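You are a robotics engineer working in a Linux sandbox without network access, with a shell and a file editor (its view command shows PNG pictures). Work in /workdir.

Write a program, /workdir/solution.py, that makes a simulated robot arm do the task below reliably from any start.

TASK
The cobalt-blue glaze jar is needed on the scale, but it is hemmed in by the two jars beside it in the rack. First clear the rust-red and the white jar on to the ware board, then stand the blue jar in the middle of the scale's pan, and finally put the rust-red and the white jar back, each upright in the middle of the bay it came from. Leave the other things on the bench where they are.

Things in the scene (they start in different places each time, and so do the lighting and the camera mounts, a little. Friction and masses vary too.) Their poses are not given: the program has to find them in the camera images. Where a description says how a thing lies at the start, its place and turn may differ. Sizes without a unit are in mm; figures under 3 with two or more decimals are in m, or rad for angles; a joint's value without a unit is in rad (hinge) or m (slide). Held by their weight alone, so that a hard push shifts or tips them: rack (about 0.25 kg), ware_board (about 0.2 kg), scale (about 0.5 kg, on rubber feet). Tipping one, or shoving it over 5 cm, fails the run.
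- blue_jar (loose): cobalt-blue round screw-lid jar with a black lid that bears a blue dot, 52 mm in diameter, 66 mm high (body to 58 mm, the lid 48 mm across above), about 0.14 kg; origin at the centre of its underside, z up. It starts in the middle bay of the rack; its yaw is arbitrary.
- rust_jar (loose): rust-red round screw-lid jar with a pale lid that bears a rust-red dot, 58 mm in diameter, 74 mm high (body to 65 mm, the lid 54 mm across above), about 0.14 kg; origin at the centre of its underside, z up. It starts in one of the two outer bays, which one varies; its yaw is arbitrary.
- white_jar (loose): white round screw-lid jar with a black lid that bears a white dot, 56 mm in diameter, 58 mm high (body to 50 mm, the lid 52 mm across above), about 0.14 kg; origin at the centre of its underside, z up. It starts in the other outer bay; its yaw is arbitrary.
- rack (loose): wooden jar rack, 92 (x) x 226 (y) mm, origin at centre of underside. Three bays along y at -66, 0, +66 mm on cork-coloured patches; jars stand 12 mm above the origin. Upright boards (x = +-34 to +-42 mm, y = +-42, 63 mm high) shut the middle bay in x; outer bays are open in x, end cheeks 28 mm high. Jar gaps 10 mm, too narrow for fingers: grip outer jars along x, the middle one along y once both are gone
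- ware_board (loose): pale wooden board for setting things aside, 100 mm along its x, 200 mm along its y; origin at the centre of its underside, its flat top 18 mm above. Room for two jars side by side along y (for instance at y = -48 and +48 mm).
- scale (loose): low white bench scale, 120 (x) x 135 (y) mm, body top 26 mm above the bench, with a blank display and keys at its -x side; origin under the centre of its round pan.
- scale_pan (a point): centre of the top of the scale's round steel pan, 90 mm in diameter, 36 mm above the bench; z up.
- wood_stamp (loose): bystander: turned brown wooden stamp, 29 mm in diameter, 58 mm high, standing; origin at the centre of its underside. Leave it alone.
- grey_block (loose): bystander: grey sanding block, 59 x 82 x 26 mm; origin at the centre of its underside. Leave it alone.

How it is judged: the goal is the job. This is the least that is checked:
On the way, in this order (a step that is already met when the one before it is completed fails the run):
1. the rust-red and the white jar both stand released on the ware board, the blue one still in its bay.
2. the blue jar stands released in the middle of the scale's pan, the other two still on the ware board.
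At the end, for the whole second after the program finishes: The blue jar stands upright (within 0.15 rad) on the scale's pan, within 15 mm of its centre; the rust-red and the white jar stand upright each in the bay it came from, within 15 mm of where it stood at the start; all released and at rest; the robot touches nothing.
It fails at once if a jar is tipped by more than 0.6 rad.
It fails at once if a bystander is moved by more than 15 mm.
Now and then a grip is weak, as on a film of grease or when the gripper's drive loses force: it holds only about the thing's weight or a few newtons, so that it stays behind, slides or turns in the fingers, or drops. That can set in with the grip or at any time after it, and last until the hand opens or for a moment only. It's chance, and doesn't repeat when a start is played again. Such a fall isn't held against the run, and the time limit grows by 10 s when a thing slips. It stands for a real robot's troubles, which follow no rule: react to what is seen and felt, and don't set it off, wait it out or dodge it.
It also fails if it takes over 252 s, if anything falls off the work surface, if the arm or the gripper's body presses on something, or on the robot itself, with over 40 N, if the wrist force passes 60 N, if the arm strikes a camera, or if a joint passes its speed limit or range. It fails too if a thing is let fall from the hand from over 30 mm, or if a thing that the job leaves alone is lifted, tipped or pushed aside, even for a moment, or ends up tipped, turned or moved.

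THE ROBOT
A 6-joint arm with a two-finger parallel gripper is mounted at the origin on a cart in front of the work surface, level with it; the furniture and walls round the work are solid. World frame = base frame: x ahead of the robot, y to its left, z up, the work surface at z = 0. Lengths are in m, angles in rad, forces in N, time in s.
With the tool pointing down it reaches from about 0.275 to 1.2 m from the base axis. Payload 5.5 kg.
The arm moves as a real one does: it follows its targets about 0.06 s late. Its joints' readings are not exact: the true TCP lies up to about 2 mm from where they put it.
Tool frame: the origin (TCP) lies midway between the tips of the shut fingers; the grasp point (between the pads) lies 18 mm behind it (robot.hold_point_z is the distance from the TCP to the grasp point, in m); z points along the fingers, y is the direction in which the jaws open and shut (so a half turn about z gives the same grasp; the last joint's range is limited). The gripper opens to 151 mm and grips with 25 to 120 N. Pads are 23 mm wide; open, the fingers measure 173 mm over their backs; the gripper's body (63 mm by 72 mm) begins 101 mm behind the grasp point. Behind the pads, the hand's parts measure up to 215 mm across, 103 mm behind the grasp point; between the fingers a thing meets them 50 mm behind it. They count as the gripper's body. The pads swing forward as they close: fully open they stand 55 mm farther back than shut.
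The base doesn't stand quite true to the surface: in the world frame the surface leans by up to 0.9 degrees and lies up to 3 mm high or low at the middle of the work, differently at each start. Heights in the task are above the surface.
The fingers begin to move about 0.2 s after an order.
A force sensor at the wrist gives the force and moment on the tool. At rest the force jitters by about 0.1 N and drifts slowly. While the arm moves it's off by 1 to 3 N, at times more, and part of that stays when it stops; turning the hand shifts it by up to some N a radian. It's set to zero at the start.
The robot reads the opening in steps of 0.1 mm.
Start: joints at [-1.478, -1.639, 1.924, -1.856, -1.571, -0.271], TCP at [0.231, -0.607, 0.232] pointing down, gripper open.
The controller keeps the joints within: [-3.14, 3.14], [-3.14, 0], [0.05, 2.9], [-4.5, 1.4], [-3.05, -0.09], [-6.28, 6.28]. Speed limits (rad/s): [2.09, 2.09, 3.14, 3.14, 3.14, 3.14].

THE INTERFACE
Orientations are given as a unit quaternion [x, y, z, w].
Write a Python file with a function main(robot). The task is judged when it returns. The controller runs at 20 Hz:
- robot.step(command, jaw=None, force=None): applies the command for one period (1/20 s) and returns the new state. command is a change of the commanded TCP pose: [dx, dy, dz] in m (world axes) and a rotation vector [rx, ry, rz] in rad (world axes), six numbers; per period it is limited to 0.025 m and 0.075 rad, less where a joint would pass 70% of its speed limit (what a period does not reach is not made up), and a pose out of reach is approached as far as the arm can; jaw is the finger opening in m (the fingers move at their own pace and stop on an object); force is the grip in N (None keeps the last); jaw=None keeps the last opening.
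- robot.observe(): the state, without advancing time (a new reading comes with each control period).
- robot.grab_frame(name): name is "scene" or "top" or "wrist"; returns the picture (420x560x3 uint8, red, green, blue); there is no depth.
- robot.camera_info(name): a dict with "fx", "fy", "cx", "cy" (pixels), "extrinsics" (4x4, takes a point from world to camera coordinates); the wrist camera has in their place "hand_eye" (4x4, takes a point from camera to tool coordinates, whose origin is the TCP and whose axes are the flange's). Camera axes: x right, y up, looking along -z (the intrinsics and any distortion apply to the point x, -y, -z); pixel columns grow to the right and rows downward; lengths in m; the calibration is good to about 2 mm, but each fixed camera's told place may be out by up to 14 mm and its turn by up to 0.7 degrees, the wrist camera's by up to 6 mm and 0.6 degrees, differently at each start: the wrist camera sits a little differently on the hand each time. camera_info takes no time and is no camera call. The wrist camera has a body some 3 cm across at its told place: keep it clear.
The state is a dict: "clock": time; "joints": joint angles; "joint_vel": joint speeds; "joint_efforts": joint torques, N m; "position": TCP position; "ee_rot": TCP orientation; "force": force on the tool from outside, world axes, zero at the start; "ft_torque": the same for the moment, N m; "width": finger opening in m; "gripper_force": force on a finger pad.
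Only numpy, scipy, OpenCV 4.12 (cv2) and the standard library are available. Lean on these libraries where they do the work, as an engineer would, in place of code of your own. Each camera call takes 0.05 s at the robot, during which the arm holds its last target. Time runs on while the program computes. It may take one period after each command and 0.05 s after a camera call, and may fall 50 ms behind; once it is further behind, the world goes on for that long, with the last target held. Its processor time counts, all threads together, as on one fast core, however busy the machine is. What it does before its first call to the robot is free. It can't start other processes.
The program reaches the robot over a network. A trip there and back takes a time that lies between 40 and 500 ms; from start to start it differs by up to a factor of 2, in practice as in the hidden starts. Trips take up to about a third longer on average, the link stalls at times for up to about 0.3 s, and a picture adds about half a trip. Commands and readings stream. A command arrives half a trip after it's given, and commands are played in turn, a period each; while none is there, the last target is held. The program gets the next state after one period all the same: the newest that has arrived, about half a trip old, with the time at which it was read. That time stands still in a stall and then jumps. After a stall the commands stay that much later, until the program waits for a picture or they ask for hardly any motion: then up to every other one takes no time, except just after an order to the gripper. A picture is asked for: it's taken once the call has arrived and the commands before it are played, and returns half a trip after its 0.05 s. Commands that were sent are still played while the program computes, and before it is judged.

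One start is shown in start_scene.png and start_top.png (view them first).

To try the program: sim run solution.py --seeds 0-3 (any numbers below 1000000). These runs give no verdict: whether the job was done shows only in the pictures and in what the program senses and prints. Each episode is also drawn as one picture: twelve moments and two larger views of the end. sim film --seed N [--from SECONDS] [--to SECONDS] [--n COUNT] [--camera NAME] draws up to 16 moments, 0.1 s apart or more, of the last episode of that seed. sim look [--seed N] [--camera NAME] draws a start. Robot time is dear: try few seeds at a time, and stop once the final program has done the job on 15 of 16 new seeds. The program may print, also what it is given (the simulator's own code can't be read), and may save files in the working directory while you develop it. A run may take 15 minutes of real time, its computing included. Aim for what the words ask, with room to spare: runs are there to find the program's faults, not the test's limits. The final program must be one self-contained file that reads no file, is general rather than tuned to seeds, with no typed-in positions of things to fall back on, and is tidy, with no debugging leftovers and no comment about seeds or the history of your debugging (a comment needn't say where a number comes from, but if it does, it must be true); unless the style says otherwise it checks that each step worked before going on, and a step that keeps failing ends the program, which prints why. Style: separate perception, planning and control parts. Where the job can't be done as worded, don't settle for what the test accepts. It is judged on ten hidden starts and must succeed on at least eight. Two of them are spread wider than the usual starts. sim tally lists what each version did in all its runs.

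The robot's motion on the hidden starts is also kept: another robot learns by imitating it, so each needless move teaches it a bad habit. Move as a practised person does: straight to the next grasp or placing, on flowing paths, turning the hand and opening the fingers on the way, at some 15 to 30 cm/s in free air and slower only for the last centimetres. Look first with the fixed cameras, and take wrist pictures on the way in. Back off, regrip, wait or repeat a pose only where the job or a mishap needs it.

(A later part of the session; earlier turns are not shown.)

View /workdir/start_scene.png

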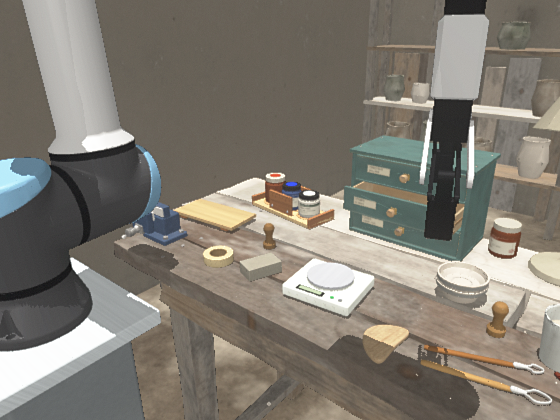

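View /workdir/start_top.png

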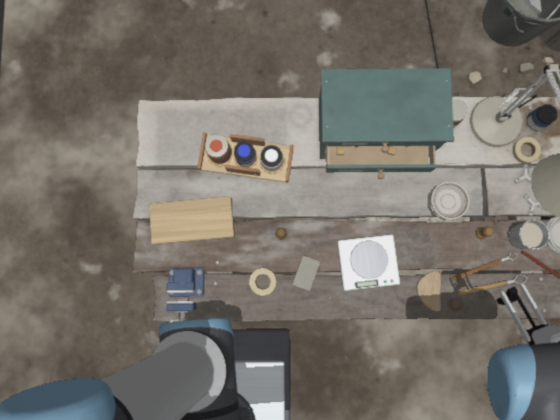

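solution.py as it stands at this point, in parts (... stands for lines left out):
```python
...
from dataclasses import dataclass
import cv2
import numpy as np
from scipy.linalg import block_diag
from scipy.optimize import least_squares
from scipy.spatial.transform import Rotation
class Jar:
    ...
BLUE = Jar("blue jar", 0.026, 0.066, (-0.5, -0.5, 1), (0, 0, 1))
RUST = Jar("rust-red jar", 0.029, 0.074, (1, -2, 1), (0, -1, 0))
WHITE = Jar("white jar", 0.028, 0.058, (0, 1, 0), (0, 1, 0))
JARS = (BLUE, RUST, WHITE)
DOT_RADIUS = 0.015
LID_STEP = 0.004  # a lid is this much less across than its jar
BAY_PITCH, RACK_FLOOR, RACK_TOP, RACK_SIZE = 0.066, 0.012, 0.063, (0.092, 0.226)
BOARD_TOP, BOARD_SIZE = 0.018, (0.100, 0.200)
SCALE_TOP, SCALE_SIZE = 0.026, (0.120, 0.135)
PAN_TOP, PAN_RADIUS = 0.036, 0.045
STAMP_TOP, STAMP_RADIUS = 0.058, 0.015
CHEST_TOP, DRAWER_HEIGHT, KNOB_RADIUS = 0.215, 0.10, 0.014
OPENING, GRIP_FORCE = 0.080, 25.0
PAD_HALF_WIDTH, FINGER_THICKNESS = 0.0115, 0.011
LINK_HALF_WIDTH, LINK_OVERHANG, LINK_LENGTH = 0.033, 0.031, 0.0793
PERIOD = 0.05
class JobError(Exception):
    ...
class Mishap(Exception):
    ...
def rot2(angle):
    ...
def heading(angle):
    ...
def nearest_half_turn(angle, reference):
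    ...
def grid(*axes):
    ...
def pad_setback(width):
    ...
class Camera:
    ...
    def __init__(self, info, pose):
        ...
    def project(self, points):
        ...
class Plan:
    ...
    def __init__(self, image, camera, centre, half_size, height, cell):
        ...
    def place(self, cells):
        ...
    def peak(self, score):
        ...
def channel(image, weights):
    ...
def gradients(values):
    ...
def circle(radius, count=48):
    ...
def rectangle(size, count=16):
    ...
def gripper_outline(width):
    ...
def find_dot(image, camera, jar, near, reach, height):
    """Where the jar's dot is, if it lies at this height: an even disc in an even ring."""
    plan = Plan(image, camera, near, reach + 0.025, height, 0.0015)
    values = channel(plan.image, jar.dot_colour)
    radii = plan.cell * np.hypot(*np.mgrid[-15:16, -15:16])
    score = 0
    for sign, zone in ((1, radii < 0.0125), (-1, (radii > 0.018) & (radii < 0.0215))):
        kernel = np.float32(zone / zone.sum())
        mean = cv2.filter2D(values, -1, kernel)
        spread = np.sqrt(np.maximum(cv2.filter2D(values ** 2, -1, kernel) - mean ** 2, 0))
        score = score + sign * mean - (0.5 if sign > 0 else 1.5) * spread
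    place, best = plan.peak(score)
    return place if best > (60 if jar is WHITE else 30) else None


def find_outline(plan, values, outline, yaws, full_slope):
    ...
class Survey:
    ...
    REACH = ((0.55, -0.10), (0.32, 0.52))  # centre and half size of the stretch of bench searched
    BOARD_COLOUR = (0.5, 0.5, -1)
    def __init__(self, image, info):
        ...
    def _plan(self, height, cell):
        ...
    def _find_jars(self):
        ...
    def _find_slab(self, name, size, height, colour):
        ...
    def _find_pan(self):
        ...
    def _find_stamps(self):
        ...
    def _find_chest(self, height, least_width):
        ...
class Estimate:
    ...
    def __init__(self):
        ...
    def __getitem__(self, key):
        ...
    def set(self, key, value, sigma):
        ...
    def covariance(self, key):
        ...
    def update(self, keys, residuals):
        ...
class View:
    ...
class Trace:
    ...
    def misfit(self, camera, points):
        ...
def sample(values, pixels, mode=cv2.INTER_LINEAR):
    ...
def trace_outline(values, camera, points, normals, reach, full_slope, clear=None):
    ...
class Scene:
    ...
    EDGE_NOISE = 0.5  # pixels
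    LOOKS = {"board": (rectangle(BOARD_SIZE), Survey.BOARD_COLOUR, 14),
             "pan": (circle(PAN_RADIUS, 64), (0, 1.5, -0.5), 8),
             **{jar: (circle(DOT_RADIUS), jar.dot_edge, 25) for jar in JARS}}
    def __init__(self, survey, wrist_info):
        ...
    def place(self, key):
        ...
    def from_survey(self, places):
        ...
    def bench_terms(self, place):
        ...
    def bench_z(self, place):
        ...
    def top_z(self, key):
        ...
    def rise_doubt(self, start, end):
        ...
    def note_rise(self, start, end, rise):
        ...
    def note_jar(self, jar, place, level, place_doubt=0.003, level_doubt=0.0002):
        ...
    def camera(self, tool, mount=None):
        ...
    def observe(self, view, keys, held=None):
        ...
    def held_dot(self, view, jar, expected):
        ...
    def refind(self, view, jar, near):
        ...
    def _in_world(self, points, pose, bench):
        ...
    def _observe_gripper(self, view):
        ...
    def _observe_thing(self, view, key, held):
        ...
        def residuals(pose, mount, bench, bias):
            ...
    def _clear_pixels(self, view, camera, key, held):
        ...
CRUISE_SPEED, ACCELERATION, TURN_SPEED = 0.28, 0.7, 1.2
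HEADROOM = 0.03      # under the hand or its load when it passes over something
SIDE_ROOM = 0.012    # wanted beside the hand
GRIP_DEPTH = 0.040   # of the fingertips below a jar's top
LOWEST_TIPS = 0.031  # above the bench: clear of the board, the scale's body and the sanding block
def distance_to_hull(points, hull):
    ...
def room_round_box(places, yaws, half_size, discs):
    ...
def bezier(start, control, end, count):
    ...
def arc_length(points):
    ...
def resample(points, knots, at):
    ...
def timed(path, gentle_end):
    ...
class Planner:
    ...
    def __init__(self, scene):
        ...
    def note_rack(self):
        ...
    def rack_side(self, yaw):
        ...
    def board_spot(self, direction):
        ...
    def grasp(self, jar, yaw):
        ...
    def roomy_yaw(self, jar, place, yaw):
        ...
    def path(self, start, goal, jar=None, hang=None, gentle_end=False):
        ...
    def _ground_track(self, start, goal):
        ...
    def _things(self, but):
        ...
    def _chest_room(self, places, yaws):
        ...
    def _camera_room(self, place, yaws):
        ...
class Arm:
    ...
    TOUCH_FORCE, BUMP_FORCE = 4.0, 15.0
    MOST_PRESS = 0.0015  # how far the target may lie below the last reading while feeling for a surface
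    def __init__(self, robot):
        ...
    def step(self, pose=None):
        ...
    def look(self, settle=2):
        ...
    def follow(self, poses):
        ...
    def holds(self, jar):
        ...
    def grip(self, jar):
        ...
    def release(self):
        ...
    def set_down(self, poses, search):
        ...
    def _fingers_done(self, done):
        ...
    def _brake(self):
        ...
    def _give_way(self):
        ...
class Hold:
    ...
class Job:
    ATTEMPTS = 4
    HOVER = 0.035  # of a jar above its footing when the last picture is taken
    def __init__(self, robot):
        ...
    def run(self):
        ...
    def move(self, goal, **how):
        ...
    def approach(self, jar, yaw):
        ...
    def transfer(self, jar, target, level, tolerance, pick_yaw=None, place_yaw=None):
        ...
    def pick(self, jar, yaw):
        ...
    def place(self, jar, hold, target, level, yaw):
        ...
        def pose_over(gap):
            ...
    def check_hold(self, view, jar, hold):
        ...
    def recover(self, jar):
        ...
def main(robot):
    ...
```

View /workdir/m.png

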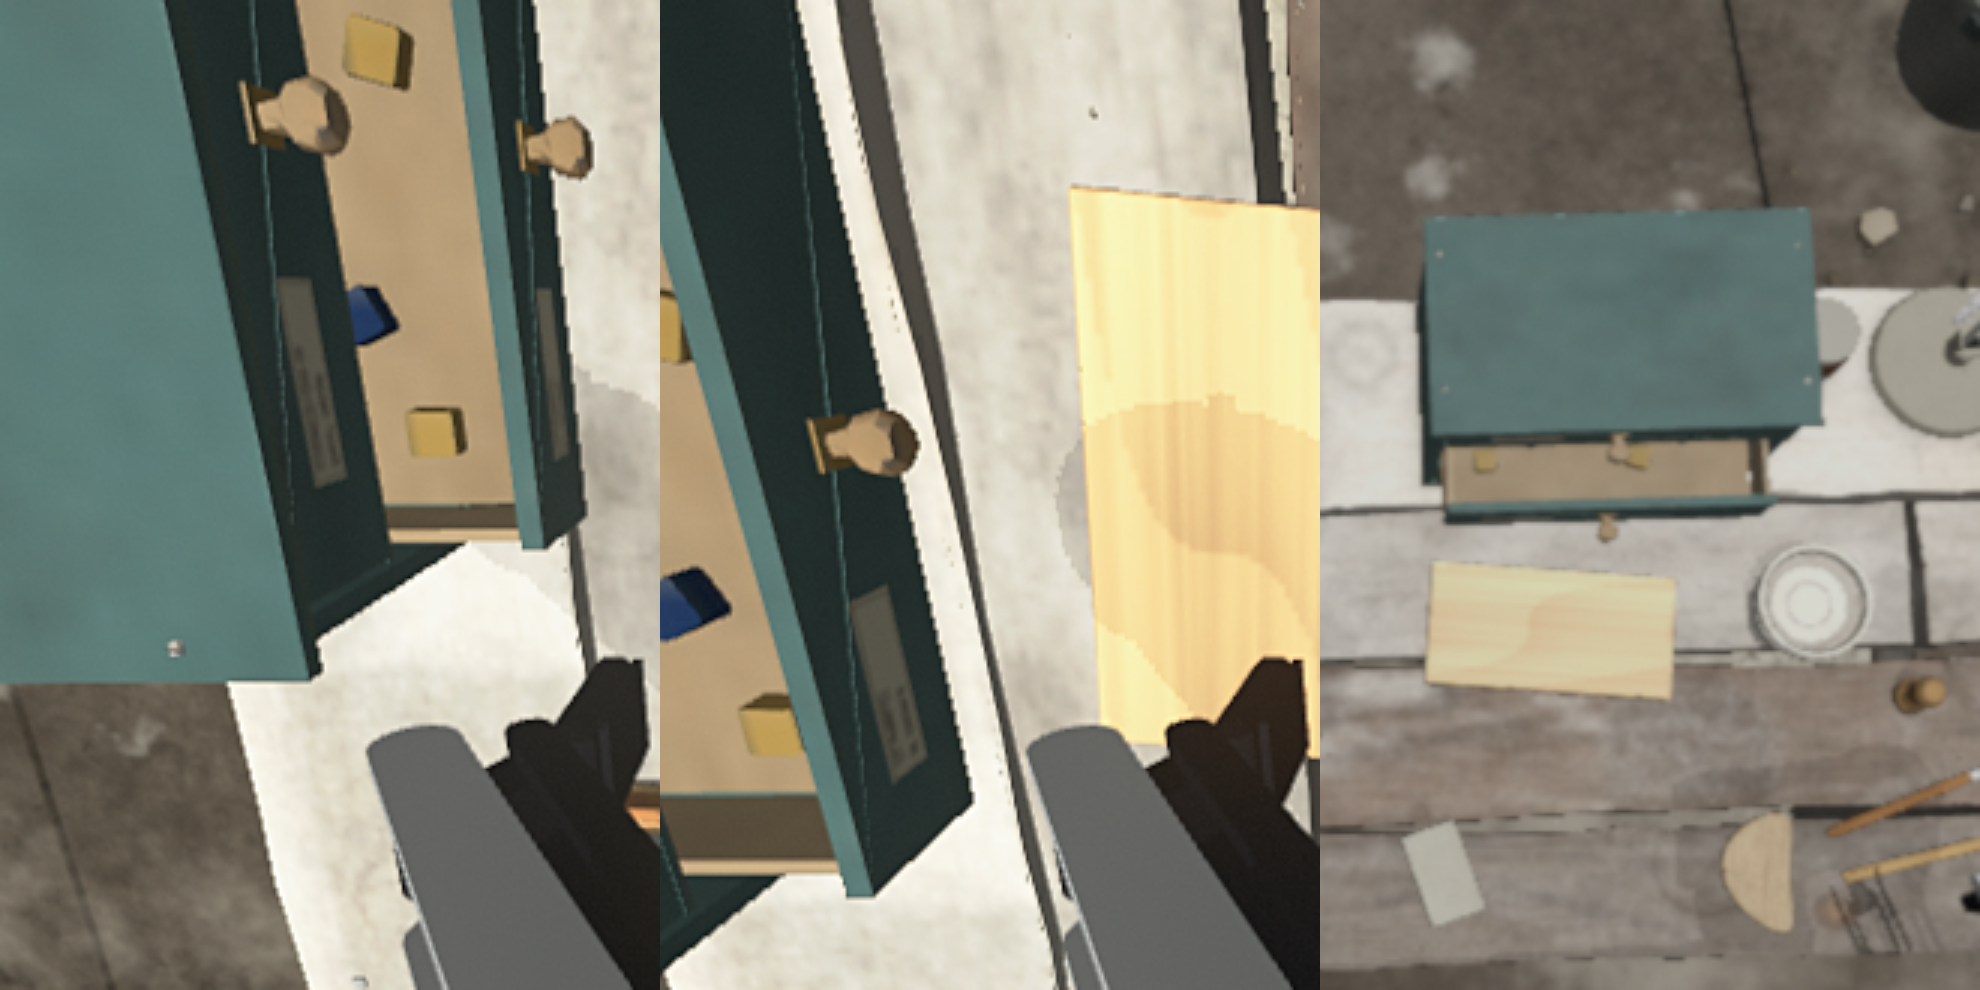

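```bash
cd /workdir; sed -i 's/near, reach + 0.025, height/near, np.add(reach, 0.025), height/' solution.py; OMP_NUM_THREADS=1 python3 dev/toptest.py
```

View /workdir/m.png

```text
1 the jars do not stand in a row with the blue one in the middle
2 the jars do not stand in a row with the blue one in the middle
3 the jars do not stand in a row with the blue one in the middle
7 the jars do not stand in a row with the blue one in the middle
12 the jars do not stand in a row with the blue one in the middle
13 the jars do not stand in a row with the blue one in the middle
15 the jars do not stand in a row with the blue one in the middle
16 the jars do not stand in a row with the blue one in the middle
18 the jars do not stand in a row with the blue one in the middle
19 the jars do not stand in a row with the blue one in the middle
20 the jars do not stand in a row with the blue one in the middle
21 the jars do not stand in a row with the blue one in the middle
22 the jars do not stand in a row with the blue one in the middle
23 the jars do not stand in a row with the blue one in the middle
25 the jars do not stand in a row with the blue one in the middle
27 the jars do not stand in a row with the blue one in the middle
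28 the jars do not stand in a row with the blue one in the middle
29 the jars do not stand in a row with the blue one in the middle
30 the jars do not stand in a row with the blue one in the middle
31 the jars do not stand in a row with the blue one in the middle
32 the jars do not stand in a row with the blue one in the middle
34 the jars do not stand in a row with the blue one in the middle
5.562518599
10 0.04 ['blue jar', 'rust-red jar', 'white jar'] [ 0.0004  0.0006 -0.0055 -0.0012  0.0037  0.0021] [ 0.0031  0.0013 -0.0008] [0.5978 0.0093] [0.4678 0.0734] [ 0.5138 -0.3481  0.018  -0.1047] 0.0026600594638167647
13 0.02 ['blue jar', 'white jar'] [ 0.0008  0.0001 -0.0056 -0.0035  0.0023  0.0016] [ 0.004   0.0011 -0.001 ] [0.5977 0.0094] [0.4677 0.0734] [ 0.5137 -0.3481  0.018  -0.1047] 0.002570522950752644
   held [ 0.0025 -0.0002 -0.0522 -0.0073]
14 0.02 ['blue jar', 'white jar'] [ 0.0009 -0.     -0.0056 -0.0038  0.0019  0.0014] [ 0.0044  0.0008 -0.0017] [0.5977 0.0093] [0.4677 0.0734] [ 0.5137 -0.3481  0.018  -0.1047] 0.0025250138695214488
   held [ 0.0025 -0.0002 -0.0522 -0.0075]
15 0.02 ['blue jar', 'white jar', 'pan'] [ 0.001  -0.0002 -0.0057 -0.0052  0.0014  0.0029] [ 0.0024  0.0192 -0.0059] [0.5976 0.0095] [0.4637 0.0733] [ 0.5126 -0.348   0.018  -0.1047] 0.0019435432324359768
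   held [ 0.0026 -0.0003 -0.0524 -0.0085]
17 0.01 ['board'] [ 0.001  -0.0001 -0.0059 -0.0052  0.0017  0.0032] [ 0.0021  0.0194 -0.0031] [0.5976 0.0094] [0.4637 0.0732] [ 0.516  -0.3532  0.018  -0.0912] 0.0014411141438878611
16 0.03 ['blue jar', 'rust-red jar', 'white jar', 'pan'] [ 0.0007 -0.0003 -0.0057 -0.0057  0.003   0.0024] [ 0.0024  0.0187 -0.0004] [0.5975 0.0094] [0.4646 0.073 ] [ 0.5159 -0.3532  0.018  -0.0897] 0.001238804625482732
5 0.02 ['blue jar', 'pan'] [ 0.     -0.0005 -0.0052 -0.0062  0.0044  0.002 ] [ 0.0015  0.0205 -0.0031] [0.5977 0.0099] [0.4645 0.0735] [ 0.5158 -0.353   0.018  -0.0895] 0.001188451533492085
6 0.02 ['rust-red jar', 'white jar'] [ 0.0002  0.     -0.0052 -0.0043  0.003   0.0029] [ 0.0017  0.0209 -0.004 ] [0.5977 0.01  ] [0.4648 0.0736] [ 0.516  -0.3528  0.018  -0.0908] 0.0011471658479410734
7 0.02 ['blue jar', 'rust-red jar'] [ 0.0003 -0.0001 -0.0051 -0.0046  0.0024  0.0031] [ 0.0018  0.0211 -0.0038] [0.5978 0.01  ] [0.4648 0.0736] [ 0.516  -0.3527  0.018  -0.0911] 0.0011245851389878215
8 0.03 ['blue jar', 'rust-red jar', 'pan'] [ 0.0002  0.     -0.0051 -0.004   0.0031  0.0028] [ 0.0017  0.0208 -0.0049] [0.5979 0.01  ] [0.465  0.0733] [ 0.516  -0.3528  0.018  -0.0909] 0.0010730221297307948
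9 0.02 ['blue jar', 'rust-red jar', 'white jar'] [ 0.0003  0.     -0.0052 -0.0039  0.0028  0.0031] [ 0.0019  0.0212 -0.0042] [0.5978 0.0099] [0.465  0.0733] [ 0.5161 -0.3528  0.018  -0.0912] 0.0010152691759622759
```

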